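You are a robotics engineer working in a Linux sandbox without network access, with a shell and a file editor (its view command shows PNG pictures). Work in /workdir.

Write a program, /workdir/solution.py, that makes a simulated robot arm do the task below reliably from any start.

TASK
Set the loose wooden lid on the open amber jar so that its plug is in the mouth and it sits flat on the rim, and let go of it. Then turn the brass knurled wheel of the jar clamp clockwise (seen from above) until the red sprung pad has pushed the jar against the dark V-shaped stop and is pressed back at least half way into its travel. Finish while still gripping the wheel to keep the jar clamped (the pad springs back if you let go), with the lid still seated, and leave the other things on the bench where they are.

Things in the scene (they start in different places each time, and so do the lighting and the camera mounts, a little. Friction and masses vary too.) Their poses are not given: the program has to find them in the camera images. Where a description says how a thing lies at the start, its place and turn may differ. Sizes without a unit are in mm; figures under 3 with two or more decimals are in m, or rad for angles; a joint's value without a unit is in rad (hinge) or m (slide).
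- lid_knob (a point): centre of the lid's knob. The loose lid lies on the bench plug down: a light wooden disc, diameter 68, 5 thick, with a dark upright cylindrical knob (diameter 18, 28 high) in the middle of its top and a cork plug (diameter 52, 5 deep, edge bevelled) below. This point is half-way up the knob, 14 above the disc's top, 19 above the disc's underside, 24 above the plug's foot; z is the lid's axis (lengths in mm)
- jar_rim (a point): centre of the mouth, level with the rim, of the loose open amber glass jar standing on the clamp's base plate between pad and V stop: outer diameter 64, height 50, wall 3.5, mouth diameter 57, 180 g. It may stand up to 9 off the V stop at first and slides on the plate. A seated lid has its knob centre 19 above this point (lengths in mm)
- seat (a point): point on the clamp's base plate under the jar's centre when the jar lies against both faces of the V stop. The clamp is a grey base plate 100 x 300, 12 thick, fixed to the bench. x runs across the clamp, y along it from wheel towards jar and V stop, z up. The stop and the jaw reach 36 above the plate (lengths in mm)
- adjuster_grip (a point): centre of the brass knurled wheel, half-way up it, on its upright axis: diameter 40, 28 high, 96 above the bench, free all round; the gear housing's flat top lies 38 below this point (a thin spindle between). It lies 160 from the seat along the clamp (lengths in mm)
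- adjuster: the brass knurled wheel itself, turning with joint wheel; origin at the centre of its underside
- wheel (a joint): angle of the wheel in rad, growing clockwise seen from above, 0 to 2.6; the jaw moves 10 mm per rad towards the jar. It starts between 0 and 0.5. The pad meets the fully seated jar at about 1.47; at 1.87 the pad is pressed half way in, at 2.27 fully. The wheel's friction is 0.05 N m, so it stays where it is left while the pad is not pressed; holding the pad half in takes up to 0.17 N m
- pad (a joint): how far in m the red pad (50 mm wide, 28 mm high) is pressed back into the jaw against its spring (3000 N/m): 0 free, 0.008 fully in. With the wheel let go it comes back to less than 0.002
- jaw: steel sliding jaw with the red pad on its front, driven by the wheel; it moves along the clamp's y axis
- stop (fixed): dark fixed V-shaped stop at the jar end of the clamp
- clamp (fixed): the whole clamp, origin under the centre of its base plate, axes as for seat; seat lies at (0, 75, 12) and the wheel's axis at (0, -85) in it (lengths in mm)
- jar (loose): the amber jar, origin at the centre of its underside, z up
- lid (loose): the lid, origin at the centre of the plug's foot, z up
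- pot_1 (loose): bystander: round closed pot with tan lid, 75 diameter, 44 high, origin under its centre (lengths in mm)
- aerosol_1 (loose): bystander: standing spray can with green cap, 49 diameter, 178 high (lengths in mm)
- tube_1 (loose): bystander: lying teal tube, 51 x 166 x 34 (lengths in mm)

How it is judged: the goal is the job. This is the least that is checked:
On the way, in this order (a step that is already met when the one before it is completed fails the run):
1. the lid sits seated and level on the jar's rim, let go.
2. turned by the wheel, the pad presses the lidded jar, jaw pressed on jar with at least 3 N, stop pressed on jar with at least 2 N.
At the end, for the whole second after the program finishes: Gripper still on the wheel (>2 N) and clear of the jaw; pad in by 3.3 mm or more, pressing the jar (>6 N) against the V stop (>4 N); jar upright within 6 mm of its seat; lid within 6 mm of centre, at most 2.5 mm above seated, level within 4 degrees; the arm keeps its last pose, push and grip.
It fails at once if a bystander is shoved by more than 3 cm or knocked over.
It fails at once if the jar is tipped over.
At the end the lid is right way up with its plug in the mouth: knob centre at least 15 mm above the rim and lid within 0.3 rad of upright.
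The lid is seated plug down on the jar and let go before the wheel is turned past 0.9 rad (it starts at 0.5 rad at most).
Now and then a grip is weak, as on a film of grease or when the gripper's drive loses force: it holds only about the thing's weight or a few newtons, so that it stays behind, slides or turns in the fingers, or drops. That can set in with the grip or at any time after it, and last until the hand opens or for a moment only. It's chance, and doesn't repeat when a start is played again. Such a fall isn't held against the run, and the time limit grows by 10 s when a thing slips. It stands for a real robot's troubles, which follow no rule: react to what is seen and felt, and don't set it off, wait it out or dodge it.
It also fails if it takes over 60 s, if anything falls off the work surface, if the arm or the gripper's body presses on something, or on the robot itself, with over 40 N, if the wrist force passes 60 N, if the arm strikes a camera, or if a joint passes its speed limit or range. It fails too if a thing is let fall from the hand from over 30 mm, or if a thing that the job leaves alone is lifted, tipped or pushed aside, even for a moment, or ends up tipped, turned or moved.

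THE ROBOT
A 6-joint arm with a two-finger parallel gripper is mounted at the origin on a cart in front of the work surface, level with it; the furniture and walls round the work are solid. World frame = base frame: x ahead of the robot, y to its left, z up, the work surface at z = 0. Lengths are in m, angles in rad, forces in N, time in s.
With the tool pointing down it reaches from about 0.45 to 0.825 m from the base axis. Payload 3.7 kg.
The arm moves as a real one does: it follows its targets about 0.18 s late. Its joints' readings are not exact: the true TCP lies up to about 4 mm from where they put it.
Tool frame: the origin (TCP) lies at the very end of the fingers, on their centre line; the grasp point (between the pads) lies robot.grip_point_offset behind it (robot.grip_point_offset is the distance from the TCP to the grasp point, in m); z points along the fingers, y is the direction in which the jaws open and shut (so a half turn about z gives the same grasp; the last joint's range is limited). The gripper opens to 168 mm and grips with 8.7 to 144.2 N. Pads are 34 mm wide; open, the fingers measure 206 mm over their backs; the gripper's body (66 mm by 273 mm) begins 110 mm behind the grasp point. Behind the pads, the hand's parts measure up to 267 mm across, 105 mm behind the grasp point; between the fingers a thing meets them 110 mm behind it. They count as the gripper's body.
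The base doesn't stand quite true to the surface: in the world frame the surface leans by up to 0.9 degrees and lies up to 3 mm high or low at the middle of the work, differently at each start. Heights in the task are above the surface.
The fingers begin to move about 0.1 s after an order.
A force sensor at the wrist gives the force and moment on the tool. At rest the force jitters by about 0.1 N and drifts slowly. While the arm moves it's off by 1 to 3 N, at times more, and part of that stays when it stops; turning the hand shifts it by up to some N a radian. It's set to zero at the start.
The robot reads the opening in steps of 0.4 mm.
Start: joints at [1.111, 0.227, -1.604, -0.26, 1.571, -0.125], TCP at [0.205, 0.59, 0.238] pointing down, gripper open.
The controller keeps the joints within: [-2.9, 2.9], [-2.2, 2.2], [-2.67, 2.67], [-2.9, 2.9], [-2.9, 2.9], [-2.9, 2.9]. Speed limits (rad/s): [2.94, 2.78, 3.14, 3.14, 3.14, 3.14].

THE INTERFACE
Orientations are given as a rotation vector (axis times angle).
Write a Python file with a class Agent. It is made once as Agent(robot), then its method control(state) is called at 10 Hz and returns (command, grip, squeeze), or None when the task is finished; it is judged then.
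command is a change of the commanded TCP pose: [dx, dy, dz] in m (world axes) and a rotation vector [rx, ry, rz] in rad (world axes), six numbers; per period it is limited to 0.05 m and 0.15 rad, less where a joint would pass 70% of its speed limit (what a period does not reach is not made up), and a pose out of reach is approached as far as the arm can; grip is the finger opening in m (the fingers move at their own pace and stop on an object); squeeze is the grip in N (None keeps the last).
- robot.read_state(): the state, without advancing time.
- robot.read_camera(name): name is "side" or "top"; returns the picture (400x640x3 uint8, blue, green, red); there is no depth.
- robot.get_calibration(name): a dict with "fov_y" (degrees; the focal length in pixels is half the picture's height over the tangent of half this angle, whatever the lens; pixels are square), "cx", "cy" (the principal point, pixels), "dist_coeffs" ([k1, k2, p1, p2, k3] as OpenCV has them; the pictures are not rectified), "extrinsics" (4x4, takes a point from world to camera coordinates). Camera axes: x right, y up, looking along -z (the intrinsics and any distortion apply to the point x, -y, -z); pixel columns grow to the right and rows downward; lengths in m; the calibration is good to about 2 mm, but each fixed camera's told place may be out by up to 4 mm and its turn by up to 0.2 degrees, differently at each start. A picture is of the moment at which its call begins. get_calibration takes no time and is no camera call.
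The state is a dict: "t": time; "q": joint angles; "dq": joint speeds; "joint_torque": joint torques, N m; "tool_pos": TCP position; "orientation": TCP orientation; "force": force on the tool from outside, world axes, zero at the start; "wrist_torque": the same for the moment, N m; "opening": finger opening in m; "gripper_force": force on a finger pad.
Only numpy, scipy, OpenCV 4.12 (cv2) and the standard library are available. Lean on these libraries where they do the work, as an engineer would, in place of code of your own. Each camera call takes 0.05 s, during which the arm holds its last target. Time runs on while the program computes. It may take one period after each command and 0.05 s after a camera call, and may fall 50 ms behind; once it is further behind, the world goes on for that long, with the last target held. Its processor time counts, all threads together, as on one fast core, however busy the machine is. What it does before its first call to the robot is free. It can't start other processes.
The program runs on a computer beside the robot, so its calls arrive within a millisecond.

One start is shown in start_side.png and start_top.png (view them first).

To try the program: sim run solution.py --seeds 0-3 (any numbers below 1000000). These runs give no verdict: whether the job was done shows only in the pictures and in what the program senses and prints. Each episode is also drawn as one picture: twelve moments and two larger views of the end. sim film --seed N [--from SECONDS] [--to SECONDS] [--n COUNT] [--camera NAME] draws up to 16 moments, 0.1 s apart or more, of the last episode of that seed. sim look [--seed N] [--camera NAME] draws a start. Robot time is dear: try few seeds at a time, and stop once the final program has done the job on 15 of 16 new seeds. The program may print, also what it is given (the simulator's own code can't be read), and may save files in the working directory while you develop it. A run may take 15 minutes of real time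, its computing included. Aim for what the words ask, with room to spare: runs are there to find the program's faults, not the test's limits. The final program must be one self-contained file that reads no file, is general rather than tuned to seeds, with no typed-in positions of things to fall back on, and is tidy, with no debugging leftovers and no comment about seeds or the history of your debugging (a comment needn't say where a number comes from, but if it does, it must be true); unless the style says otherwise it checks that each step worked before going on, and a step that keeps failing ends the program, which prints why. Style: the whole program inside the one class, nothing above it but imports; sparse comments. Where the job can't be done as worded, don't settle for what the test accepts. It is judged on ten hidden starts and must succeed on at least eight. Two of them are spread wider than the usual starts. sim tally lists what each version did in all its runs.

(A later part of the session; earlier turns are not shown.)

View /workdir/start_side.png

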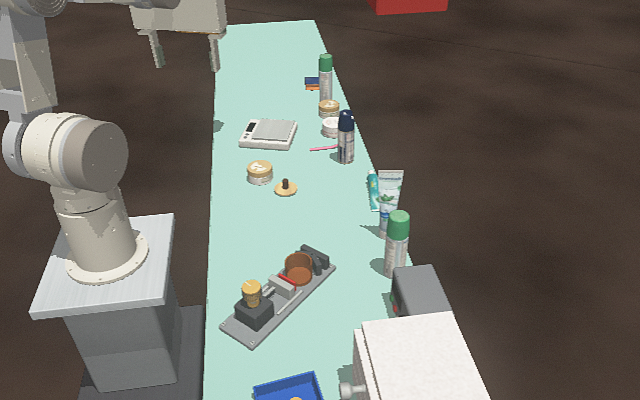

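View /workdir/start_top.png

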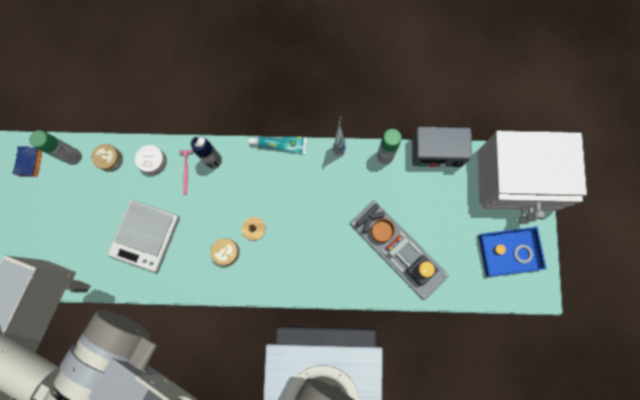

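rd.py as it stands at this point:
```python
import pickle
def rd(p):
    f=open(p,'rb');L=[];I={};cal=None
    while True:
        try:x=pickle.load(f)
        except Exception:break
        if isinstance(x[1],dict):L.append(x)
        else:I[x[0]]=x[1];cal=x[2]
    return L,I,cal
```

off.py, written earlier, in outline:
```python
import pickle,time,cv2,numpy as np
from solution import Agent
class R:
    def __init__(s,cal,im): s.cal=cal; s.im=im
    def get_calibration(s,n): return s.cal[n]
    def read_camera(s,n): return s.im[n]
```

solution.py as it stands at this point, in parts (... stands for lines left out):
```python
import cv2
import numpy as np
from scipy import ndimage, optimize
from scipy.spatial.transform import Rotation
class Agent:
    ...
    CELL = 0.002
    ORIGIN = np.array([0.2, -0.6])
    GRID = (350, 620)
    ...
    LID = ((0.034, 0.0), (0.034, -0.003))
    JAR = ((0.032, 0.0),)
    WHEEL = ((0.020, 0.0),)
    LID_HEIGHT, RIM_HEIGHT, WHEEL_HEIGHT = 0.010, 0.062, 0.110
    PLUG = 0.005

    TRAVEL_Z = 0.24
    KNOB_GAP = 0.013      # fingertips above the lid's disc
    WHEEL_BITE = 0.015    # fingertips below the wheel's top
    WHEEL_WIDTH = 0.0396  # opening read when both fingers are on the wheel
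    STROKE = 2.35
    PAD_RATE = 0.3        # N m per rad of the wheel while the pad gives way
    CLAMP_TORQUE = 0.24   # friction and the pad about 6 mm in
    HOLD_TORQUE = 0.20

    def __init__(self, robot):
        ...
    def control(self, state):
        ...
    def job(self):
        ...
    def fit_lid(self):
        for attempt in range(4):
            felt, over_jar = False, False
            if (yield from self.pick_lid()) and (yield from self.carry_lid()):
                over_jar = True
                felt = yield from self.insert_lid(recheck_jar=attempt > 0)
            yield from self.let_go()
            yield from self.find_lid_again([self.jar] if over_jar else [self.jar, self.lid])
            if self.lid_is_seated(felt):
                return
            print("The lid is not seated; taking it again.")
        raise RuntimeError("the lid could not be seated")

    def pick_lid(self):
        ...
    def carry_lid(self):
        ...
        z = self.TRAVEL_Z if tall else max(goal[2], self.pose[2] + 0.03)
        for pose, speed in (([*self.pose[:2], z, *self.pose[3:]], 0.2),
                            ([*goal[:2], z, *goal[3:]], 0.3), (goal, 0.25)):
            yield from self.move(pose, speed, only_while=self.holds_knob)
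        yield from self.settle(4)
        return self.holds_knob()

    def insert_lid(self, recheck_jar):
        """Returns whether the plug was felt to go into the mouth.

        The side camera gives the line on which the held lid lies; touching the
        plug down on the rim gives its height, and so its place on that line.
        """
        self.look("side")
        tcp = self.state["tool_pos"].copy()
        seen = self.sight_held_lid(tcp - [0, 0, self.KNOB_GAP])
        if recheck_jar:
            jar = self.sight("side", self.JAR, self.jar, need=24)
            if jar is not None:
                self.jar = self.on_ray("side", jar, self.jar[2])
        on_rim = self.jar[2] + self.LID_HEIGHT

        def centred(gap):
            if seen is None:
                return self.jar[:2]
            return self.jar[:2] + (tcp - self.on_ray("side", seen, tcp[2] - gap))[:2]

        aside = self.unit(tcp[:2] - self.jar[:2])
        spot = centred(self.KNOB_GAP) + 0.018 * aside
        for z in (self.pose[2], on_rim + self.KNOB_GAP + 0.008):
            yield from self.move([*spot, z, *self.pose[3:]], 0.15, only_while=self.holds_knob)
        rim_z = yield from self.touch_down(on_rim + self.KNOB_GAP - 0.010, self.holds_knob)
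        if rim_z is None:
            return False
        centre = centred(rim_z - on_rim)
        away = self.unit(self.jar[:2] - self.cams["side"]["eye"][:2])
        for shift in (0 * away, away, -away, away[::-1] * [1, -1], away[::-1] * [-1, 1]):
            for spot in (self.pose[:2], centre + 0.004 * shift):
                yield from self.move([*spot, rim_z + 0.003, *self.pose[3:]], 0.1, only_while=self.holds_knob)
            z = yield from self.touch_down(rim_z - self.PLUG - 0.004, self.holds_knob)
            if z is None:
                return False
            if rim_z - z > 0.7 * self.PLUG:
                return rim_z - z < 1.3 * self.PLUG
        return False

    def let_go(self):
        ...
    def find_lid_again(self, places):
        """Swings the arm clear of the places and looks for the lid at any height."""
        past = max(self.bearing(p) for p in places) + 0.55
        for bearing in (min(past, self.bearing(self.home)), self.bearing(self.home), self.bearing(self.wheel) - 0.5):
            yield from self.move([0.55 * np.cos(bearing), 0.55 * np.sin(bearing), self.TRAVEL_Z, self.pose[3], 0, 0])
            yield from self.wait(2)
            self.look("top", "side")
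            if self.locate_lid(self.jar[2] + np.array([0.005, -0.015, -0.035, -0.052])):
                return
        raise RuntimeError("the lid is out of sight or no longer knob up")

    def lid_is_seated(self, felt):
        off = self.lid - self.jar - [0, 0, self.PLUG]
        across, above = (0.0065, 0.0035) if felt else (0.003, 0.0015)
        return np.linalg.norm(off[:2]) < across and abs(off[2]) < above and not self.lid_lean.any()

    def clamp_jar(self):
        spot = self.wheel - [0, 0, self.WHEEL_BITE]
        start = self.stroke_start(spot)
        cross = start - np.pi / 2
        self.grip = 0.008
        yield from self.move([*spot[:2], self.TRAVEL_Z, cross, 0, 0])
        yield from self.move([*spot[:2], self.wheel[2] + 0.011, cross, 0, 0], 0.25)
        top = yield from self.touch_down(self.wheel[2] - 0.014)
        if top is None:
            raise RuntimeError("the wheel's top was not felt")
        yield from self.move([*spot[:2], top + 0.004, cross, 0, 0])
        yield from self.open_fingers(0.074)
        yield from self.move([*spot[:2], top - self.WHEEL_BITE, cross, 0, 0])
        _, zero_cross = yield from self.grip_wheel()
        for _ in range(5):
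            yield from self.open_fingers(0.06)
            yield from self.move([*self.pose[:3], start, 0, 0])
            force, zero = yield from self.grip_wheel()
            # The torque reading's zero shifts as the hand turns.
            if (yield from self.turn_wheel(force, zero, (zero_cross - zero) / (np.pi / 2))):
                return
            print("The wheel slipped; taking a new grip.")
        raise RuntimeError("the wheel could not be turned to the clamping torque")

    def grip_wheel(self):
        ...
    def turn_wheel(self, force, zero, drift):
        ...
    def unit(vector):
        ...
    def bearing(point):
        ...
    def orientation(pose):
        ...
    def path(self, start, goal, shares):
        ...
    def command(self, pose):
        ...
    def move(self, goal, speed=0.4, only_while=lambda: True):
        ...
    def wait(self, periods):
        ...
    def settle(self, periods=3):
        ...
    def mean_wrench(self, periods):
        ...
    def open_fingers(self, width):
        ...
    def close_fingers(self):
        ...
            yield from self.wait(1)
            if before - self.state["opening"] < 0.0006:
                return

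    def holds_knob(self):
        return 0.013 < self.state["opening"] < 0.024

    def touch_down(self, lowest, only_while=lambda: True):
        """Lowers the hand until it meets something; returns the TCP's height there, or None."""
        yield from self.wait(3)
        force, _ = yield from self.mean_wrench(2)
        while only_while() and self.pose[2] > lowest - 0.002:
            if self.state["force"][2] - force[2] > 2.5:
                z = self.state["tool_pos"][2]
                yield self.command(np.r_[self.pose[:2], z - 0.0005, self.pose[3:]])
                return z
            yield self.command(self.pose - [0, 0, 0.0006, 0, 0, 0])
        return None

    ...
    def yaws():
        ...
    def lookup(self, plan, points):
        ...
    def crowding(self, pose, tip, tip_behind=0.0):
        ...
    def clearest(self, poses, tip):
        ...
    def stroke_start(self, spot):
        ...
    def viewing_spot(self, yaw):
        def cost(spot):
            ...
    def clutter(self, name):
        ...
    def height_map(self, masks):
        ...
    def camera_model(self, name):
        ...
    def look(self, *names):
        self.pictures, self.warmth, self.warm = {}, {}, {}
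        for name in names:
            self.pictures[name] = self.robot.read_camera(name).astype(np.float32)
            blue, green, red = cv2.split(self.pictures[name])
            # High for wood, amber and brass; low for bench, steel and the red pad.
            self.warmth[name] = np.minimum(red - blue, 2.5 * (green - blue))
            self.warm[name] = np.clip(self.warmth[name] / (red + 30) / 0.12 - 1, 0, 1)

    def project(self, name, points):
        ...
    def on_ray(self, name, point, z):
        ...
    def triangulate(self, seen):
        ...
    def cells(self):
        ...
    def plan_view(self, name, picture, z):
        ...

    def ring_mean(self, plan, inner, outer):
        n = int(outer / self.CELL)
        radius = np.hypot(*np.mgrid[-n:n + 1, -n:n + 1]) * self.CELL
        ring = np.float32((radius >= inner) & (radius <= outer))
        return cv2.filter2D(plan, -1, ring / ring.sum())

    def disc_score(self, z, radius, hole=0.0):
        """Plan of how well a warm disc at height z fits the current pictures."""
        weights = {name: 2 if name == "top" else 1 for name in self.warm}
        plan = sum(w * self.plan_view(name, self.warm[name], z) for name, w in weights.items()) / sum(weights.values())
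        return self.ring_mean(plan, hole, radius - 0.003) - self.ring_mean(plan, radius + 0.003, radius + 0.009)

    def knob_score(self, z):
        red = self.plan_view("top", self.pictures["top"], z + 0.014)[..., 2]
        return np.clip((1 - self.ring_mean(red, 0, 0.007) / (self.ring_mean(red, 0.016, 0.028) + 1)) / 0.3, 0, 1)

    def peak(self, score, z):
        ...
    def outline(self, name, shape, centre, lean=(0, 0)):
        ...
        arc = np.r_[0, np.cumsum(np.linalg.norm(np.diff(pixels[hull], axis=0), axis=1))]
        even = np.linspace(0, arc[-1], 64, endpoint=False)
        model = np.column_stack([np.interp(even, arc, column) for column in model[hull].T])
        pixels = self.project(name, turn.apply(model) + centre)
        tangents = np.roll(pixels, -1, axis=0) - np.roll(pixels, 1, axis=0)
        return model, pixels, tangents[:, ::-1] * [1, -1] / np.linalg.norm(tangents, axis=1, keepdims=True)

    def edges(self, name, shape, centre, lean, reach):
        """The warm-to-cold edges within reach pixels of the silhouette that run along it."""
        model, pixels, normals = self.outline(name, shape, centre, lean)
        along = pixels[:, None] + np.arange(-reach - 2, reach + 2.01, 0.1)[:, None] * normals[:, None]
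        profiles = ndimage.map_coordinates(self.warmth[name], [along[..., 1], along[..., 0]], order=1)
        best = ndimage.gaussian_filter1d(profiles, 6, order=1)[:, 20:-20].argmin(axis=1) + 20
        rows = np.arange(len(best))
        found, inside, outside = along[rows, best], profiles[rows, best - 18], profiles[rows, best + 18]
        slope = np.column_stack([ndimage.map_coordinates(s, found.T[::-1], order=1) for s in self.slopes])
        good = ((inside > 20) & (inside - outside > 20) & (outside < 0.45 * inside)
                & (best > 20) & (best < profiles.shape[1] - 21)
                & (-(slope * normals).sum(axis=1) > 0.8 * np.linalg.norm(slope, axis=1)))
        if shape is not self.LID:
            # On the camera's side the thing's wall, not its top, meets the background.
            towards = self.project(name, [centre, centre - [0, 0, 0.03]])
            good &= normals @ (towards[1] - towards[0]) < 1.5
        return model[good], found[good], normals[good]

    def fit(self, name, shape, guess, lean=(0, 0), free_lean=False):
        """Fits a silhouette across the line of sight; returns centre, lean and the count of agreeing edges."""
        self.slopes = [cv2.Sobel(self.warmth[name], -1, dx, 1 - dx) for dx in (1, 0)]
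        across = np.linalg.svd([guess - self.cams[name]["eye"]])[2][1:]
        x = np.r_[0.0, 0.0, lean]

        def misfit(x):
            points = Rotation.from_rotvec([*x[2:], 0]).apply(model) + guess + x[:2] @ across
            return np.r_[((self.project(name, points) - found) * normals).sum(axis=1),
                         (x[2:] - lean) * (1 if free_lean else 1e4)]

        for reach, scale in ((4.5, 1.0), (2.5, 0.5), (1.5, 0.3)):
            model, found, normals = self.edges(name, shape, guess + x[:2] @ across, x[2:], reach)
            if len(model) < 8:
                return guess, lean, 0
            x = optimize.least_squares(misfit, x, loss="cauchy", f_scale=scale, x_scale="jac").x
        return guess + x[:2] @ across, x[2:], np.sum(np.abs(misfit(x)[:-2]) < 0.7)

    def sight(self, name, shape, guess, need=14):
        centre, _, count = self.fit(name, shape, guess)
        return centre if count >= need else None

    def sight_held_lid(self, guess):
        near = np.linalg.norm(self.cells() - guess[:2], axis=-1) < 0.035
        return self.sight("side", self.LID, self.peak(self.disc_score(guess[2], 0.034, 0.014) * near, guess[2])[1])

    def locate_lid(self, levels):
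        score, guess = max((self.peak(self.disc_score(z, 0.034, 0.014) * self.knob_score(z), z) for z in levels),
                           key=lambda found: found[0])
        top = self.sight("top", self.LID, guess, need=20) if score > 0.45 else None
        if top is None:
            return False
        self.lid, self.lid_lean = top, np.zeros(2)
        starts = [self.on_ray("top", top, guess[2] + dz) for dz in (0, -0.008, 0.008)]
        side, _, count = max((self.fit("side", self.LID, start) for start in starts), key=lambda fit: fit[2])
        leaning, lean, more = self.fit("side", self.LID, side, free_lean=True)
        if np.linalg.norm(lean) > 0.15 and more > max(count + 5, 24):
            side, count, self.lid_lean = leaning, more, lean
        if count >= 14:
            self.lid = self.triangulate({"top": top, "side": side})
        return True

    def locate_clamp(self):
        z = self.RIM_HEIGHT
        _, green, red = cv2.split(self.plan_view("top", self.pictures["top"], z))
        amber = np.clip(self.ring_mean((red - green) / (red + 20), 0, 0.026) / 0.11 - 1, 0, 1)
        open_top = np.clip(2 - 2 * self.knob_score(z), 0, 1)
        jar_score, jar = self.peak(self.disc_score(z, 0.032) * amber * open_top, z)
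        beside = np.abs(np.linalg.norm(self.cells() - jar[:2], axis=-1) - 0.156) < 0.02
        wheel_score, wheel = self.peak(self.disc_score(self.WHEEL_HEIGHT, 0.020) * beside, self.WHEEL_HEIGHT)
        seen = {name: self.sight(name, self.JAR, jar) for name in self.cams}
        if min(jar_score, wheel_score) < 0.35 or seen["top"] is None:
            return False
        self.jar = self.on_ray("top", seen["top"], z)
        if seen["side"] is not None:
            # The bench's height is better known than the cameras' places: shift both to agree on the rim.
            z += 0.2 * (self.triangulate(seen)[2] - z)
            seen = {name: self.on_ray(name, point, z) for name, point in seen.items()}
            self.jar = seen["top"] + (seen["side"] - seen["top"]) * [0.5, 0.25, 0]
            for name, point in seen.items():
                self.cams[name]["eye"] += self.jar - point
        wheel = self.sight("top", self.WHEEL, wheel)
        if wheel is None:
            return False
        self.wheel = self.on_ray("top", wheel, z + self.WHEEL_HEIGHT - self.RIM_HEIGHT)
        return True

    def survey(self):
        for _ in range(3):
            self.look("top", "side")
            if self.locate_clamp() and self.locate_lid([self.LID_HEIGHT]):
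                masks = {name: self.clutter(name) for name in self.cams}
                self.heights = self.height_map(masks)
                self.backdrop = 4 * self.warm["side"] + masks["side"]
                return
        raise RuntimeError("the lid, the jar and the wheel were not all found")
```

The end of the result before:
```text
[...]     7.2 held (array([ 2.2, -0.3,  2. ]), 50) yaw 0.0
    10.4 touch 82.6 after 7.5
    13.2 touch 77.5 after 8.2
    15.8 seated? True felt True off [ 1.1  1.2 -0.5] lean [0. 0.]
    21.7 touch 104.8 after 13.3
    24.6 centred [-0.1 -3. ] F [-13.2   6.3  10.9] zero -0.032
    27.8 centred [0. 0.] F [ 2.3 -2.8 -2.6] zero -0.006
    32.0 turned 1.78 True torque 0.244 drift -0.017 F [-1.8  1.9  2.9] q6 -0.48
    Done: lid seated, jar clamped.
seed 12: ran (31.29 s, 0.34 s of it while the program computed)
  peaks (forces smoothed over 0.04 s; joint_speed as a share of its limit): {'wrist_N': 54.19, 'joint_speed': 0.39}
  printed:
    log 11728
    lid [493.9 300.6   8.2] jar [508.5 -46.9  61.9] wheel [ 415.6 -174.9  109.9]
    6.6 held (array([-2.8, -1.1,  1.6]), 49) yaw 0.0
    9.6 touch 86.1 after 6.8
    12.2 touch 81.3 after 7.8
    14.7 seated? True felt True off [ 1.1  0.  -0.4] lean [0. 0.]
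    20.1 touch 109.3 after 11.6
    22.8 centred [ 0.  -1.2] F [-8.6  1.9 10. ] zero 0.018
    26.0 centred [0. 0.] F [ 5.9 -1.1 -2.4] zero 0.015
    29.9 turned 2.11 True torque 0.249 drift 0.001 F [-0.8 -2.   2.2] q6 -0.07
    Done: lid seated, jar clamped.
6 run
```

```bash
cd /workdir; cat > tr.py <<'E'
import sys,numpy as np
from rd import rd
np.set_printoptions(precision=1,suppress=True,linewidth=200)
L,I,cal=rd(f'd/r{sys.argv[1]}.log')
for a,b in zip(sys.argv[2::2],sys.argv[3::2]):
  for tag,st,c in L:
    if float(a)<=st['t']<=float(b): print('%-5s %.1f'%(tag,st['t']),c[:3]*1000,'%.2f'%c[3],st['tool_pos']*1000,'F',st['force'],'M',np.array2string(st['wrist_torque'],precision=2),'%.1f %.1f'%(st['opening']*1000,st['gripper_force']))
  print()
E
python3 tr.py 5527 9.6 12.4 29.3 33.3; python3 - <<'E'
from rd import *
import numpy as np
L,I,cal=rd('d/r11728.log')
print([(t,round(s['t'],1),round(np.linalg.norm(s['force']))) for t,s,c in L if np.linalg.norm(s['force'])>22])
E
sim film --seed 1 --from 9 --to 21 --n 8 --camera side
```

```text
touch 9.7 [511.7   8.8  81.4] 0.00 [511.9   9.2  83.9] F [-1.   0.5  1.2] M [ 0.04 -0.07 -0.  ] 17.2 20.0
touch 9.8 [511.7   8.8  83.1] 0.00 [512.3   9.2  83.6] F [-1.6  0.7  4.4] M [ 0.22 -0.01 -0.  ] 17.2 20.0
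      9.9 [511.7   8.8  84.9] 0.00 [512.6   9.2  83.5] F [-3.6  0.1  9.7] M [ 0.06  0.6  -0.  ] 17.2 20.0
      10.0 [511.7   8.8  86.6] 0.00 [512.4   9.2  83.5] F [-1.9  0.1  7.2] M [ 0.05 -0.01 -0.  ] 17.2 20.0
      10.1 [513.5   4.5  86.6] 0.00 [511.1   9.4  83.5] F [-1.3  0.1 -0.6] M [ 0.01 -0.    0.  ] 17.6 5.2
      10.2 [516.7  -3.6  86.6] 0.00 [510.8   9.2  84.9] F [-1.7  1.2  0. ] M [ 0.08  0.06 -0.01] 17.6 4.4
      10.3 [518.4  -8.   86.6] 0.00 [512.8   6.9  87. ] F [-1.2  0.6 -0.2] M [ 0.14  0.06 -0.  ] 17.6 4.4
touch 10.4 [518.4  -8.   86.6] 0.00 [515.6   1.4  88.3] F [-1.5  0.2  0.1] M [ 0.02  0.   -0.01] 17.6 4.4
touch 10.5 [518.4  -8.   86.6] 0.00 [517.5  -4.3  87.9] F [-0.8 -0.6  0.1] M [-0.06 -0.04  0.01] 17.6 4.4
touch 10.6 [518.4  -8.   86.6] 0.00 [518.   -7.1  87.1] F [-1.4 -0.4 -1.1] M [-0.07  0.01  0.  ] 17.2 20.0
touch 10.7 [518.4  -8.   86.6] 0.00 [518.2  -7.5  87.2] F [-1.6  0.  -0.7] M [ 0.03  0.   -0.01] 17.2 20.0
touch 10.8 [518.4  -8.   86.6] 0.00 [518.5  -7.5  87.3] F [-1.5  0.1 -0.4] M [ 0.01  0.01 -0.  ] 17.2 20.0
touch 10.9 [518.4  -8.   86. ] 0.00 [518.5  -7.5  87.4] F [-1.4  0.3 -0.6] M [0.01 0.01 0.  ] 17.2 20.0
touch 11.0 [518.4  -8.   85.4] 0.00 [518.6  -7.5  87.4] F [-1.3  0.1 -0.7] M [ 0.01  0.   -0.  ] 17.2 20.0
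touch 11.1 [518.4  -8.   84.8] 0.00 [518.5  -7.5  87.3] F [-1.8  0.  -0.7] M [ 0.01  0.02 -0.01] 17.2 20.0
touch 11.2 [518.4  -8.   84.2] 0.00 [518.9  -7.6  87.1] F [-1.7  0.2 -0.2] M [ 0.01 -0.   -0.01] 17.2 20.0
touch 11.3 [518.4  -8.   83.6] 0.00 [519.2  -7.6  86.7] F [-1.5 -0.2 -0.5] M [ 0.01 -0.   -0.01] 17.2 20.0
touch 11.4 [518.4  -8.   83. ] 0.00 [519.2  -7.6  86. ] F [-1.2 -0.  -0.7] M [0.01 0.   0.  ] 17.2 20.0
touch 11.5 [518.4  -8.   82.4] 0.00 [518.9  -7.6  85.1] F [-1.5 -0.2 -0.6] M [ 0.    0.01 -0.01] 17.2 20.0
touch 11.6 [518.4  -8.   81.8] 0.00 [518.8  -7.6  84.5] F [-2.   0.   0.3] M [ 0.    0.06 -0.01] 17.2 20.0
touch 11.7 [518.4  -8.   83.4] 0.00 [518.9  -7.6  83.9] F [-3.5 -0.3  4.7] M [-0.01  0.42 -0.01] 17.2 20.0
      11.8 [518.4  -8.   85. ] 0.00 [519.3  -7.7  83.9] F [-3.2  0.3  7.9] M [ 0.1   0.47 -0.01] 17.2 20.0
      11.9 [518.4  -8.   86.6] 0.00 [519.2  -7.6  83.9] F [ 0.  -0.1  4.6] M [-0.05 -0.37  0.  ] 17.2 20.0
      12.0 [518.6  -6.   86.6] 0.00 [518.1  -7.5  84. ] F [-1.1 -0.5 -0.1] M [ 0.01 -0.09 -0.01] 17.2 20.0
      12.1 [518.7  -4.   86.6] 0.00 [517.6  -7.4  85.1] F [-1.5 -0.2 -0.9] M [-0.02  0.03 -0.  ] 17.2 20.0
touch 12.2 [518.7  -4.   86.6] 0.00 [518.4  -6.7  86.8] F [-1.9  0.2  0.1] M [-0.03 -0.   -0.01] 17.2 20.0
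touch 12.3 [518.7  -4.   86.6] 0.00 [518.7  -5.   87.3] F [-1.6 -0.3  0.3] M [-0.12  0.   -0.  ] 17.2 20.0
touch 12.4 [518.7  -4.   86.6] 0.00 [518.8  -3.8  87.3] F [-1.6 -0.4 -0.4] M [-0.06  0.01 -0.  ] 17.2 20.0

touch 29.4 [497.6  10.6  80.8] 0.00 [498.   11.   83.5] F [-1.7 -0.6  1.9] M [-0.2  -0.02 -0.  ] 17.2 20.0
touch 29.4 [497.6  10.6  80.2] 0.00 [497.9  11.1  82.8] F [-1.6 -0.6  1.9] M [-0.2  -0.03 -0.01] 17.2 20.0
touch 29.6 [497.6  10.6  81.6] 0.00 [497.9  11.1  82.1] F [-1.4 -0.4  2.2] M [-0.2  -0.02  0.01] 17.2 20.0
      29.6 [497.6  10.6  83.4] 0.00 [497.8  11.1  81.5] F [-1.3 -0.7  1.7] M [-0.21 -0.08 -0.01] 17.6 20.0
      29.8 [497.6  10.6  85.1] 0.00 [497.6  11.1  81.4] F [-0.7 -0.1  1.6] M [-0.03 -0.19 -0.02] 17.6 20.0
      29.9 [500.9   7.9  85.1] 0.00 [496.5  11.3  81.7] F [-1.6  0.1 -1.2] M [0.02 0.04 0.01] 17.6 20.0
      29.9 [507.1   2.7  85.1] 0.00 [497.   11.1  83.8] F [-1.7  0.6 -0.8] M [ 0.05  0.07 -0.02] 17.6 20.0
      30.1 [510.4  -0.1  85.1] 0.00 [500.    9.6  86.2] F [-2.9  0.7  0.4] M [ 0.07  0.09 -0.01] 17.6 20.0
touch 30.1 [510.4  -0.1  85.1] 0.00 [504.6   6.   87.2] F [-1.9  0.3  0.3] M [ 0.01 -0.02 -0.01] 17.6 20.0
touch 30.2 [510.4  -0.1  85.1] 0.00 [508.1   2.4  86.1] F [-1.4  0.1 -0. ] M [-0.06 -0.07  0.  ] 17.6 20.0
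touch 30.4 [510.4  -0.1  85.1] 0.00 [509.3   0.7  85.1] F [-1.3 -0.2 -0.8] M [-0.03 -0.03 -0.01] 17.6 20.0
touch 30.4 [510.4  -0.1  85.1] 0.00 [509.9   0.4  85.4] F [-1.2  0.6 -0.5] M [ 0.01 -0.    0.  ] 17.6 20.0
touch 30.6 [510.4  -0.1  85.1] 0.00 [510.3   0.3  85.7] F [-1.5  0.7 -0.4] M [0.02 0.01 0.  ] 17.6 20.0
touch 30.6 [510.4  -0.1  84.5] 0.00 [510.4   0.3  85.8] F [-1.5  0.7 -0.3] M [ 0.01  0.   -0.  ] 17.6 20.0
touch 30.8 [510.4  -0.1  83.9] 0.00 [510.5   0.3  85.8] F [-1.7  0.7 -0.5] M [ 0.01  0.   -0.  ] 17.6 20.0
touch 30.9 [510.4  -0.1  83.3] 0.00 [510.5   0.3  85.8] F [-1.9  0.6 -0.7] M [0.02 0.04 0.01] 17.6 20.0
touch 30.9 [510.4  -0.1  82.7] 0.00 [511.    0.2  85.9] F [-1.5  0.3 -0.6] M [ 0.01  0.01 -0.01] 17.6 20.0
touch 31.1 [510.4  -0.1  82.1] 0.00 [511.3   0.2  85.4] F [-1.9  0.4 -0.8] M [-0.    0.02 -0.  ] 17.6 20.0
touch 31.1 [510.4  -0.1  81.5] 0.00 [511.2   0.2  84.6] F [-1.9  0.5 -0.7] M [ 0.01  0.01 -0.01] 17.6 20.0
touch 31.2 [510.4  -0.1  80.9] 0.00 [510.9   0.2  83.7] F [-1.7  0.3 -0.4] M [ 0.01  0.01 -0.02] 17.6 20.0
touch 31.4 [510.4  -0.1  80.3] 0.00 [510.8   0.3  83. ] F [-1.9 -0.1 -0.2] M [ 0.01  0.01 -0.01] 17.6 20.0
touch 31.4 [510.4  -0.1  79.7] 0.00 [510.7   0.3  82.3] F [-2.1 -0.2 -0.2] M [ 0.    0.   -0.01] 17.6 20.0
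touch 31.6 [510.4  -0.1  79.1] 0.00 [510.7   0.3  81.7] F [-1.9 -0.2 -0.3] M [-0.    0.01 -0.01] 17.6 20.0
touch 31.6 [510.4  -0.1  78.5] 0.00 [510.7   0.3  81.1] F [-2.1  0.1 -0.2] M [-0.    0.01 -0.  ] 17.6 20.0
touch 31.8 [510.4  -0.1  77.9] 0.00 [510.7   0.3  80.5] F [-2.1 -0.3  0.1] M [-0.07  0.01 -0.01] 17.6 20.0
touch 31.9 [510.4  -0.1  77.3] 0.00 [510.8   0.3  80. ] F [-2.3 -0.2  0.8] M [-0.11  0.01 -0.01] 17.6 20.0
touch 31.9 [510.4  -0.1  76.7] 0.00 [510.7   0.3  79.3] F [-2.1  0.1  0.4] M [-0.11  0.02  0.  ] 17.6 20.0
touch 32.0 [510.4  -0.1  76.1] 0.00 [510.7   0.3  78.7] F [-1.8 -0.5  1.2] M [-0.18 -0.02 -0.01] 17.6 20.0
touch 32.1 [510.4  -0.1  75.5] 0.00 [510.8   0.2  78.2] F [-1.6 -1.1 -0.2] M [-0.36 -0.07 -0.  ] 17.6 20.0
touch 32.2 [510.4  -0.1  74.9] 0.00 [510.6   0.2  77.4] F [-1.7 -1.8  0.2] M [-0.47 -0.1  -0.  ] 17.6 20.0
touch 32.4 [510.4  -0.1  74.3] 0.00 [510.6   0.2  76.8] F [-1.7 -1.5  0.5] M [-0.49 -0.11 -0.01] 17.6 20.0
touch 32.5 [510.4  -0.1  73.7] 0.00 [510.7   0.1  76.3] F [-1.7 -1.7  1.8] M [-0.57 -0.09 -0.01] 17.6 20.0
touch 32.5 [510.4  -0.1  73.1] 0.00 [510.8   0.1  75.8] F [-1.9 -1.9  2.2] M [-0.53 -0.05  0.  ] 17.6 20.0
touch 32.6 [510.4  -0.1  72.5] 0.00 [510.7   0.1  75.2] F [-1.6 -2.1  1.9] M [-0.54 -0.04 -0.01] 17.6 20.0
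touch 32.8 [510.4  -0.1  74. ] 0.00 [510.7   0.2  74.5] F [-2.1 -2.1  2.5] M [-0.52 -0.04 -0.02] 17.6 20.0
      32.9 [510.4  -0.1  74. ] 0.00 [510.5   0.2  73.9] F [-1.4 -2.   1.9] M [-0.55 -0.1   0.  ] 17.6 20.0
      33.0 [510.4  -0.1  74. ] 0.00 [510.5   0.2  73.8] F [-1.3 -1.7  1.4] M [-0.5  -0.2  -0.02] 17.6 20.0
      33.0 [510.4  -0.1  74. ] 0.00 [510.1   0.4  73.8] F [-2.1  0.   0.5] M [ 0.02  0.01 -0.02] 26.9 0.0
      33.1 [510.4  -0.1  74. ] 0.00 [510.1   0.4  74.2] F [-2.2  0.   0.3] M [-0.    0.02 -0.  ] 41.9 0.0
      33.2 [510.4  -0.1  79.7] 0.00 [510.2   0.4  74.4] F [-2.  -0.1  0.4] M [ 0.01 -0.   -0.01] 49.0 0.0

[('touch', 20.0, 37), ('', 20.1, 56), ('', 20.2, 50)]
picture: /workdir/pics/part_0_1.png
```

```bash
cd /workdir; python3 - <<'E'
t=open('solution.py').read()
def rep(a,b):
    global t
    assert t.count(a)==1,a
    t=t.replace(a,b)
rep("WHEEL_BITE = 0.015 ","WHEEL_BITE = 0.016 ")
a=t.index("        self.grip = 0.008\n"); b=t.index("        _, zero_cross")
t=t[:a]+"""        self.grip = 0.074
        yield from self.move([*spot[:2], self.TRAVEL_Z, cross, 0, 0])
        yield from self.move([*spot, cross, 0, 0], 0.25)
"""+t[b:]
rep('''    def touch_down(self, lowest, only_while=lambda: True):
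        """Lowers the hand until''','''    def touch_down(self, lowest):
        """Lowers the held lid until''')
rep("while only_while() and self.pose","while self.holds_knob() and self.pose")
rep("self.KNOB_GAP - 0.010, self.holds_knob)","self.KNOB_GAP - 0.008)")
rep("self.PLUG - 0.004, self.holds_knob)","self.PLUG - 0.002)")
rep("[0, 0, 0.0006, 0, 0, 0]","[0, 0, 0.0005, 0, 0, 0]")
rep("insert_lid(recheck_jar=attempt > 0)","insert_lid(search=tried)\n                tried = True")
rep("""        for attempt in range(4):
            felt,""","""        tried = False
        for _ in range(5):
            felt,""")
rep("def insert_lid(self, recheck_jar)","def insert_lid(self, search)")
rep("if recheck_jar:","if search:")
rep("centre = centred(rim_z - on_rim)","centre = centred(rim_z + 0.0006 - on_rim)  # the pads give a little before the touch is felt")
rep("for shift in (0 * away, away, -away, away[::-1] * [1, -1], away[::-1] * [-1, 1]):","for shift in (0, 0.004, -0.004) if search else (0,):")
rep("centre + 0.004 * shift","centre + shift * away")
a=t.index("        top = self.sight(\"top\", self.LID, guess, need=20)"); b=t.index("    def locate_clamp")
t=t[:a]+'''        if score < 0.4:
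            return False
        top = self.fit("top", self.LID, guess)[0]
        starts = [self.on_ray("top", top, guess[2] + dz) for dz in (0, -0.008, 0.008)]
        side, lean, count = max((self.fit("side", self.LID, start) for start in starts), key=lambda fit: fit[2])
        lean = np.zeros(2)
        if count < 50:
            leans = 0.35 * np.array([[0, 0], [1, 0], [-1, 0], [0, 1], [0, -1]])
            leaning = max((self.fit("side", self.LID, side, start, True) for start in leans), key=lambda fit: fit[2])
            if np.linalg.norm(leaning[1]) > 0.13 and leaning[2] > max(count + 5, 24):
                side, lean, count = leaning
        top, _, top_count = self.fit("top", self.LID, top, lean)
        if top_count < 20 or np.linalg.norm(lean) > 0.8:
            return False
        self.lid = self.triangulate({"top": top, "side": side}) if count >= 14 else top
        self.lid_lean = lean
        return True

'''+t[b:]
open('solution.py','w').write(t)
E
cat > inj.txt <<'E'
Dev = Agent
class Agent(Dev):
    def job(s):
        across = Rotation.from_rotvec(s.state["orientation"]).apply([1, 0, 0])
        s.pose = np.r_[s.state["tool_pos"], np.arctan2(across[1], across[0]), 0, 0]; s.home = s.pose.copy()
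        s.cams = {name: s.camera_model(name) for name in ("top", "side")}
        s.survey()
        for off in ([0,-0.0065],[0,0.0065],[0.0065,0]):
            yield from s.pick_lid(); yield from s.carry_lid()
            s.jar[:2]+=off
            f=yield from s.insert_lid(False)
            s.jar[:2]-=off
            yield from s.let_go(); yield from s.find_lid_again([s.jar]); s.lid_is_seated(f)
            print('  free',np.degrees(s.fit('side',s.LID,s.lid,free_lean=True)[1]), s.fit('side',s.LID,s.lid)[2])
        yield from s.pick_lid(); yield from s.carry_lid(); f=yield from s.insert_lid(True)
        yield from s.let_go(); yield from s.find_lid_again([s.jar]); s.lid_is_seated(f)
E
cat solution.py wrap.txt inj.txt > exp2.py; sim run exp2.py --seeds 23
```

```text
seed 23: ran (54.43 s, 0.83 s of it while the program computed)
  peaks (forces smoothed over 0.04 s; joint_speed as a share of its limit): {'wrist_N': 7.24, 'joint_speed': 0.4}
  printed:
    log 33261
    lid [585.6 155.8  10.4] jar [ 567.2 -120.    63.1] wheel [ 555.1 -275.1  111.1]
    6.7 held (array([-1. , -4.5,  1.4]), 51) yaw 0.0
    9.8 touch 88.2 after 5.9
    11.9 touch 88.3 after 2.9
    14.5 seated? False felt False off [-0.  -9.1  5.4] lean [-8.9 -0.2]
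      free [-9.  -0.3] 30
    19.6 held (array([-1.2, -5.7,  1.6]), 51) yaw 0.0
    22.3 touch 89.3 after 4.9
    24.6 touch 88.6 after 3.7
    27.2 seated? False felt False off [-3.2  3.4  8.3] lean [0. 0.]
      free [ 9.6 -1.9] 39
    32.1 held (array([ 1.7, -7.9,  1.1]), 38) yaw 0.0
    34.1 touch 92.9 after 1.2
    36.2 touch 93.2 after 2.7
    38.8 seated? False felt False off [8.1 0.8 3.9] lean [ 1.3 -8.8]
      free [ 1.1 -8.8] 30
    44.0 held (array([-0.9, -2.9,  1.1]), 51) yaw 0.0
    47.2 touch 87.2 after 6.9
    50.2 touch 82.8 after 7.4
    52.8 seated? True felt True off [ 0.5 -1.4  0.8] lean [0. 0.]
    Done: lid seated, jar clamped.
seed 23 drawn, picture: /workdir/pics/film_22_23.png
1 run
```

```bash
cd /workdir; cat > seat.py <<'E'
from off import *
from rd import rd
import sys
def tile(a,ims,p):
    c=[]
    for n in('side','top'):
        u=a.project(n,p)[0].astype(int)-[22,22]; c.append(cv2.resize(ims[n][u[1]:u[1]+44,u[0]:u[0]+44],None,fx=7,fy=7,interpolation=cv2.INTER_NEAREST))
    return np.vstack(c)
T=[]
L,I,cal=rd('d/r33261.log'); a=mk(cal,I[0][0])
for k in (2,4,6,8): T.append(tile(a,I[k][0],a.jar))
for i in (3788,3528,17225,9682,17775,11728,7019,5527):
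    L,I,cal=rd(f'd/r{i}.log'); a=mk(cal,I[0][0]); k=max(x for x in I if x!='end'); T.append(tile(a,I[k][0],a.jar))
    a.robot.im=I[k][0]; a.look('top','side'); a.locate_lid([a.jar[2]+.005]); f=a.fit('side',a.LID,a.lid,free_lean=True)
    print(i,(a.lid-a.jar)*1e3,a.fit('side',a.LID,a.lid)[2],np.degrees(f[1]),f[2])
cv2.imwrite('m.png',np.vstack([np.hstack(T[:6]),np.hstack(T[6:])]))
E
python3 seat.py
```

View /workdir/m.png

```text
3788 [0.5 2.9 4.8] 38 [-0.3 -0.3] 38
3528 [1.7 0.5 4.8] 39 [ 0.5 -1.2] 40
17225 [1.1 1.  5. ] 39 [-0.5  0.6] 39
9682 [0.8 1.8 4.6] 35 [-2.2  1.2] 37
17775 [1.1 1.2 4.5] 39 [-0.3 -0.7] 39
11728 [1.1 0.  4.6] 36 [-3.9 -0.5] 39
7019 [1.1 0.3 4.6] 36 [ 0.1 -1.9] 37
5527 [-0.8  7.5  4.6] 38 [-0.5  0.9] 38
```

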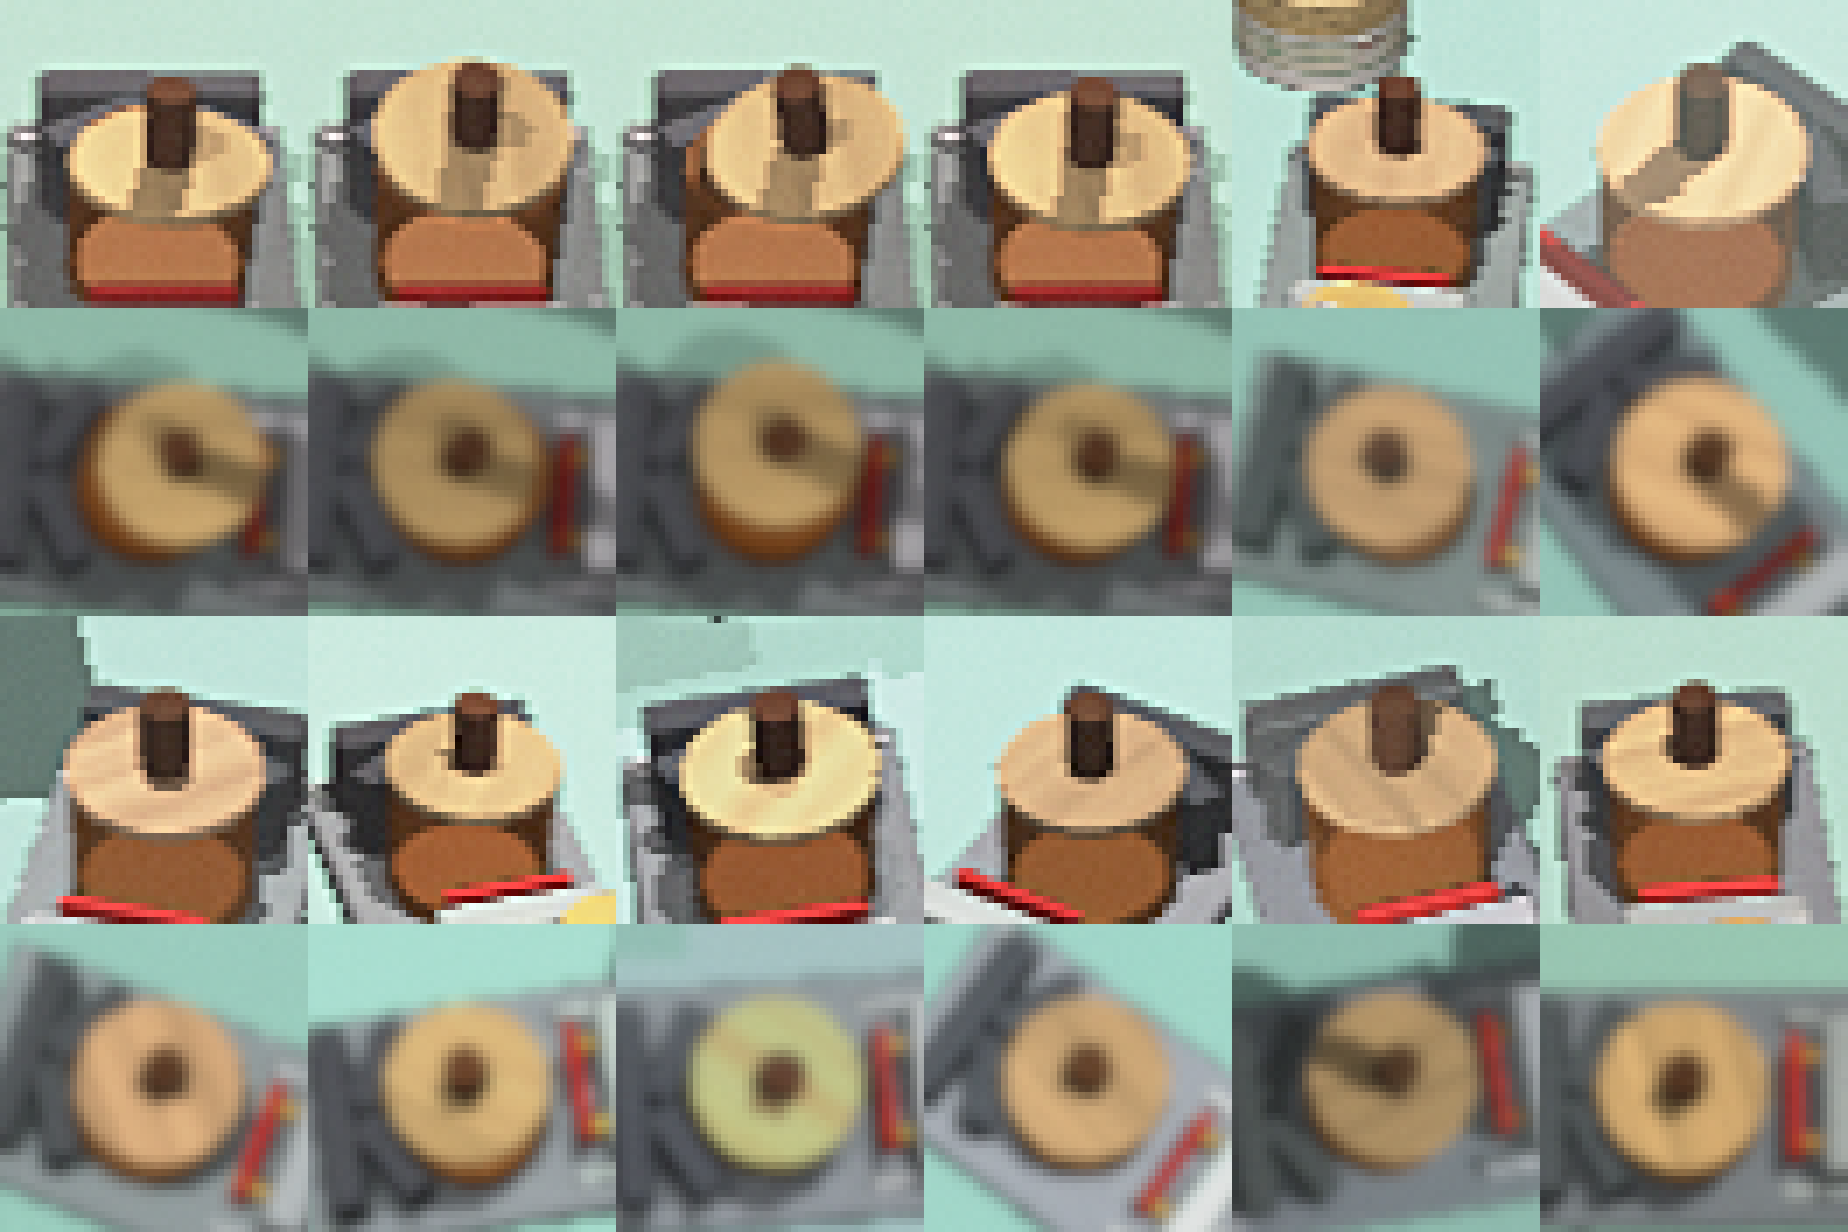

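```bash
cd /workdir; python3 - <<'E'
t=open('solution.py').read()
def rep(a,b):
    global t
    assert t.count(a)==1,a
    t=t.replace(a,b)
rep("self.pictures, self.warmth, self.warm = {}, {}, {}","self.pictures, self.warmth, self.wood = {}, {}, {}")
rep("""            self.warm[name] = np.clip(self.warmth[name] / (red + 30) / 0.12 - 1, 0, 1)
""","""            # The same, but low for amber too.
            self.wood[name] = np.minimum(self.warmth[name], 3 * (green - 0.62 * red))

    def mask(self, name, colour):
        return np.clip(colour[name] / (self.pictures[name][..., 2] + 30) / 0.12 - 1, 0, 1)
""")
rep('''    def disc_score(self, z, radius, hole=0.0):
        """Plan of how well a warm disc at height z fits the current pictures."""
        weights = {name: 2 if name == "top" else 1 for name in self.warm}
        plan = sum(w * self.plan_view(name, self.warm[name], z) for name, w in weights.items()) / sum(weights.values())
''','''    def disc_score(self, colour, z, radius, hole=0.0):
        """Plan of how well a disc of that colour at height z fits the current pictures."""
        plans = [self.plan_view(name, self.mask(name, colour), z) for name in colour]
        plan = np.average(plans, axis=0, weights=np.float32([2 if name == "top" else 1 for name in colour]))
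''')
rep("self.disc_score(guess[2], 0.034, 0.014) * near, guess[2])[1])","score, guess[2])[1])")
rep("""        return self.sight("side", self.LID, self.peak(""","""        score = self.disc_score(self.wood, guess[2], 0.034, 0.014) * near
        return self.sight("side", self.LID, self.peak(""")
rep("self.disc_score(z, 0.032)","self.disc_score(self.warmth, z, 0.032)")
rep("""        wheel_score, wheel = self.peak(self.disc_score(self.WHEEL_HEIGHT, 0.020) * beside, self.WHEEL_HEIGHT)
""","""        brass = self.disc_score(self.warmth, self.WHEEL_HEIGHT, 0.020)
        wheel_score, wheel = self.peak(brass * beside, self.WHEEL_HEIGHT)
""")
rep('4 * self.warm["side"]','4 * self.mask("side", self.warmth)')
rep('''    def edges(self, name, shape, centre, lean, reach):
        """The warm-to-cold edges within reach pixels of the silhouette that run along it."""
''','''    def edges(self, name, shape, centre, lean, reach):
        """The colour's falling edges within reach pixels of the silhouette that run along it."""
        colour = (self.wood if shape is self.LID else self.warmth)[name]
''')
rep("map_coordinates(self.warmth[name], [along","map_coordinates(colour, [along")
rep("""        slope = np.column_stack([ndimage.map_coordinates(s, found.T[::-1], order=1) for s in self.slopes])
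""","""        slope = np.column_stack([ndimage.map_coordinates(cv2.Sobel(colour, -1, dx, 1 - dx), found.T[::-1], order=1)
                                 for dx in (1, 0)])
""")
rep("""        self.slopes = [cv2.Sobel(self.warmth[name], -1, dx, 1 - dx) for dx in (1, 0)]
""","")
a=t.index("    def locate_lid"); b=t.index("    def locate_clamp")
t=t[:a]+'''    def locate_lid(self, levels, may_lean):
        found = [self.peak(self.disc_score(self.wood, z, 0.034, 0.014) * self.knob_score(z), z) for z in levels]
        score, guess = max(found, key=lambda peak: peak[0])
        if score < 0.4:
            return False
        top = self.fit("top", self.LID, guess)[0]
        starts = [self.on_ray("top", top, guess[2] + dz) for dz in (0, -0.008, 0.008)]
        side, _, count = max((self.fit("side", self.LID, start) for start in starts), key=lambda fit: fit[2])
        lean = np.zeros(2)
        if may_lean:
            leans = [(0, 0)] if count > 45 else [(0, 0), (0.35, 0), (-0.35, 0), (0, 0.35), (0, -0.35)]
            leaning = max((self.fit("side", self.LID, side, start, True) for start in leans), key=lambda fit: fit[2])
            if np.linalg.norm(leaning[1]) > 0.07 and leaning[2] >= max(count, 32):
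                side, lean, count = leaning
        top, _, top_count = self.fit("top", self.LID, top, lean)
        if top_count < 20 or np.linalg.norm(lean) > 0.8:
            return False
        self.lid = self.triangulate({"top": top, "side": side}) if count >= 14 else top
        self.lid_lean = lean
        return True

'''+t[b:]
rep("-0.035, -0.052]))","-0.035, -0.052]), may_lean=True)")
rep("self.locate_lid([self.LID_HEIGHT])","self.locate_lid([self.LID_HEIGHT], may_lean=False)")
rep("""        across, above = (0.0065, 0.0035) if felt else (0.003, 0.0015)
        return np.linalg.norm(off[:2]) < across and abs(off[2]) < above and not self.lid_lean.any()
""","""        above, lean = (0.003, 0.1) if felt else (0.0017, 0.07)
        # The jar may have slid a little under the lid, so height and lean decide.
        return np.linalg.norm(off[:2]) < 0.012 and abs(off[2]) < above and np.linalg.norm(self.lid_lean) < lean
""")
open('solution.py','w').write(t)
E
cat > seat2.py <<'E'
from off import *
from rd import rd
import glob
for p in sorted(glob.glob('d/r*.log')):
    L,I,cal=rd(p); a=mk(cal,I[0][0]); print(p,'lid',a.lid*1e3)
    for k in I:
        if k in(0,'end'):continue
        a.robot.im=I[k][0]
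        if 'top' not in I[k][0]:
            a.look('side'); g=I[k][1]['tool_pos']-[0,0,.013]; s=a.sight_held_lid(g); print('    held',(s-g)*1e3,a.fit('side',a.LID,s)[2]); continue
        t=time.process_time();a.look('top','side'); ok=a.locate_lid(a.jar[2] + np.array([0.005, -0.015, -0.035, -0.052]),True);t=time.process_time()-t; f=a.fit('side',a.LID,a.lid,free_lean=True)
        print('  ',ok,a.lid_is_seated(False),(a.lid-a.jar-[0,0,.005])*1e3,np.degrees(a.lid_lean),a.fit('top',a.LID,a.lid)[2],a.fit('side',a.LID,a.lid)[2],np.degrees(f[1]),f[2],'t%.2f'%t)
E
OMP_NUM_THREADS=1 python3 seat2.py;  OMP_NUM_THREADS=1 python3 off.py
```

```text
d/r11728.log lid [493.8 300.5   8.3]
    held [-2.6 -1.1  1.8] 48
   True True [ 1.1  0.  -0.2] [0. 0.] 54 46 [-3.6 -0.3] 55 t0.46
d/r17225.log lid [606.6 167.   13.1]
    held [ 1.7 -3.8  1.9] 50
   True True [ 1.1  1.  -0. ] [0. 0.] 59 54 [-1.   0.6] 54 t0.50
d/r17775.log lid [617.9 128.1  10.9]
    held [ 2.1 -0.2  2. ] 50
   True True [ 1.1  1.3 -0.7] [0. 0.] 58 58 [ 0.6 -0.5] 57 t0.41
d/r33261.log lid [585.6 155.8  10.4]
    held [-1.  -4.5  1.5] 50
   True False [ 0.1 -7.3  3.4] [-8.2 -1.2] 53 30 [-8.5 -1. ] 52 t0.66
    held [-1.2 -5.7  1.7] 51
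   True False [0.5 6.2 3.5] [ 6.9 -1.8] 57 38 [ 7.1 -1.9] 59 t0.58
    held [ 1.7 -7.7  1.3] 40
   True False [7.8 0.6 3.6] [ 1.5 -9. ] 57 34 [ 1.3 -9.1] 56 t0.59
    held [-0.9 -2.8  1.2] 51
   True True [-0.1 -2.1  0.8] [0. 0.] 57 57 [-1.6 -1.2] 56 t0.42
d/r3528.log lid [426.3 136.    9.4]
    held [-0.8 -5.1  1.7] 51
   True True [ 1.7  0.4 -0.2] [0. 0.] 62 40 [ 0.3 -1.2] 40 t0.54
d/r3788.log lid [442.3 296.4   9.2]
    held [-2.9  2.1  1.9] 50
   True True [ 0.5  2.9 -0.3] [0. 0.] 49 54 [ 0.7 -0.4] 56 t0.42
d/r5527.log lid [460.9 366.8   7.9]
    held [-4.4  0.4  2. ] 51
   True True [-3.4  1.5 -0.3] [0. 0.] 57 59 [0.  1.5] 59 t0.41
    held [-0.3 -1.   2.1] 52
   True True [-2.7  8.6 -0.5] [0. 0.] 62 58 [0.5 1.7] 59 t0.42
    held [-1.  -2.4  2.2] 51
   True True [-0.8  7.5 -0.6] [0. 0.] 57 56 [0.4 1.3] 58 t0.51
d/r7019.log lid [519.6 236.7   4. ]
   True False [ 29.1 356.5 -63. ] [0. 0.] 64 58 [ 0.1 -0.6] 59 t0.44
    held [-0.1 -5.7  2.5] 51
   True True [ 0.9  0.8 -0.9] [0. 0.] 42 59 [ 0.1 -1.5] 59 t0.52
d/r9682.log lid [507.  301.2   8.8]
    held [-0.3 -5.7  1.2] 49
   True True [ 0.7  1.7 -0.2] [0. 0.] 60 57 [-0.9  1.2] 54 t0.44
0 t0.64 [606.6 167.1  13.1] [ 559.6 -115.5   62.5] [ 500.3 -262.4  110.5] D 158.4 [ 0.7 -0.4 -1.9] [64, 59, 44, 33, 42, 34] [-0.2  0.3] yaw -0.9(0.3) 0.0(0.0) st 0.9 tall 0.062
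1 t0.82 [460.9 366.9   7.8] [514.1  -5.   60.6] [ 513.2 -156.9  108.6] D 151.9 [ 0.1 -0.1 -0.5] [64, 58, 52, 34, 47, 33] [-0.   1.3] yaw 1.4(0.9) 0.0(0.0) st 1.4 tall 0.075
6 t0.66 [579.6 306.7  10.4] [452.2   2.2  63.2] [ 445.2 -151.4  111.2] D 153.8 [-0.1 -0.1 -0.4] [64, 59, 58, 33, 53, 34] [-0.2  0.8] yaw 0.2(2.0) 0.0(0.0) st 1.8 tall 0.062
8 t0.73 [480.7 302.    8. ] [542.8 -39.2  61.1] [ 562.8 -192.6  109.1] D 154.7 [ 0.5 -0.2 -1. ] [64, 58, 47, 34, 42, 34] [-1.2  0.6] yaw -0.6(0.1) 0.0(0.0) st 0.5 tall 0.115
11 t0.74 [426.3 136.    9.4] [ 494.2 -187.5   62. ] [ 371.  -283.2  110. ] D 155.9 [ 0.1 -0.4 -1.5] [64, 59, 44, 34, 43, 33] [-0.1 -0.7] yaw 0.0(0.0) 0.0(0.0) st 1.5 tall 0.062
16 t0.71 [507.  301.1   8.9] [591.1  56.8  62.2] [622.9 -97.4 110.2] D 157.5 [-0.2  0.   0.7] [64, 58, 45, 34, 42, 33] [-2.1  0.6] yaw -0.3(0.3) 0.0(0.0) st 1.8 tall 0.062
19 t0.70 [442.3 296.3   9.3] [601.   91.6  61.5] [562.1 -62.1 109.5] D 158.6 [ 1.  -0.1 -2.5] [64, 58, 43, 33, 45, 33] [ 0.2 -0.5] yaw 0.6(0.1) -0.2(0.0) st 0.8 tall 0.062
20 t0.71 [519.6 236.7   3.9] [ 488.4 -121.9   62. ] [ 510.3 -274.4  110. ] D 154.1 [0.  0.4 1.6] [64, 59, 46, 34, 42, 34] [-0.4 -0.3] yaw 0.0(0.1) 0.0(0.0) st 0.9 tall 0.062
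23 t0.69 [585.6 155.8  10.4] [ 567.3 -120.    63.1] [ 555.1 -275.1  111.1] D 155.5 [0.2 0.2 0.7] [64, 58, 43, 33, 41, 33] [-0.3 -0.2] yaw 0.2(0.2) 0.0(0.0) st 0.7 tall 0.062
24 t0.69 [617.9 128.1  10.7] [ 429.5 -122.7   59.2] [ 439.6 -278.8  107.2] D 156.5 [ 0.2 -0.5 -2.1] [64, 58, 56, 34, 44, 33] [-0.2  0.4] yaw -0.7(0.6) 0.0(0.0) st 0.8 tall 0.062
25 t0.70 [442.7 161.9  11.5] [ 489.4 -129.    63.4] [ 513.9 -279.1  111.4] D 152.1 [ 0.1 -0.3 -1.3] [64, 58, 44, 34, 42, 34] [-0.3  1.5] yaw 0.0(0.0) 0.0(0.0) st 0.9 tall 0.062
[452.2   2.2  63.2]
y0 (array([  1.6,  -0.9, -11.2]), np.int64(51), array([  1.6,  -0.1, -11.8]))
y0.5 (array([  2. ,  -3.5, -10.3]), np.int64(43), array([  2.1,  -1.5, -11.8]))
y1.0 (array([ 3.1, -5.1, -9.8]), np.int64(43), array([  3.2,  -2.4, -11.8]))
y1.6 (array([ 4.8, -6.3, -8.7]), np.int64(40), array([  4.9,  -2.1, -11.8]))
touch (array([  1.4,  -1.5, -10.6]), np.int64(51), array([  1.4,   0.1, -11.8]))
seat (array([  1.4,  -0.2, -11.6]), np.int64(50), array([  1.4,  -0. , -11.8]))
```

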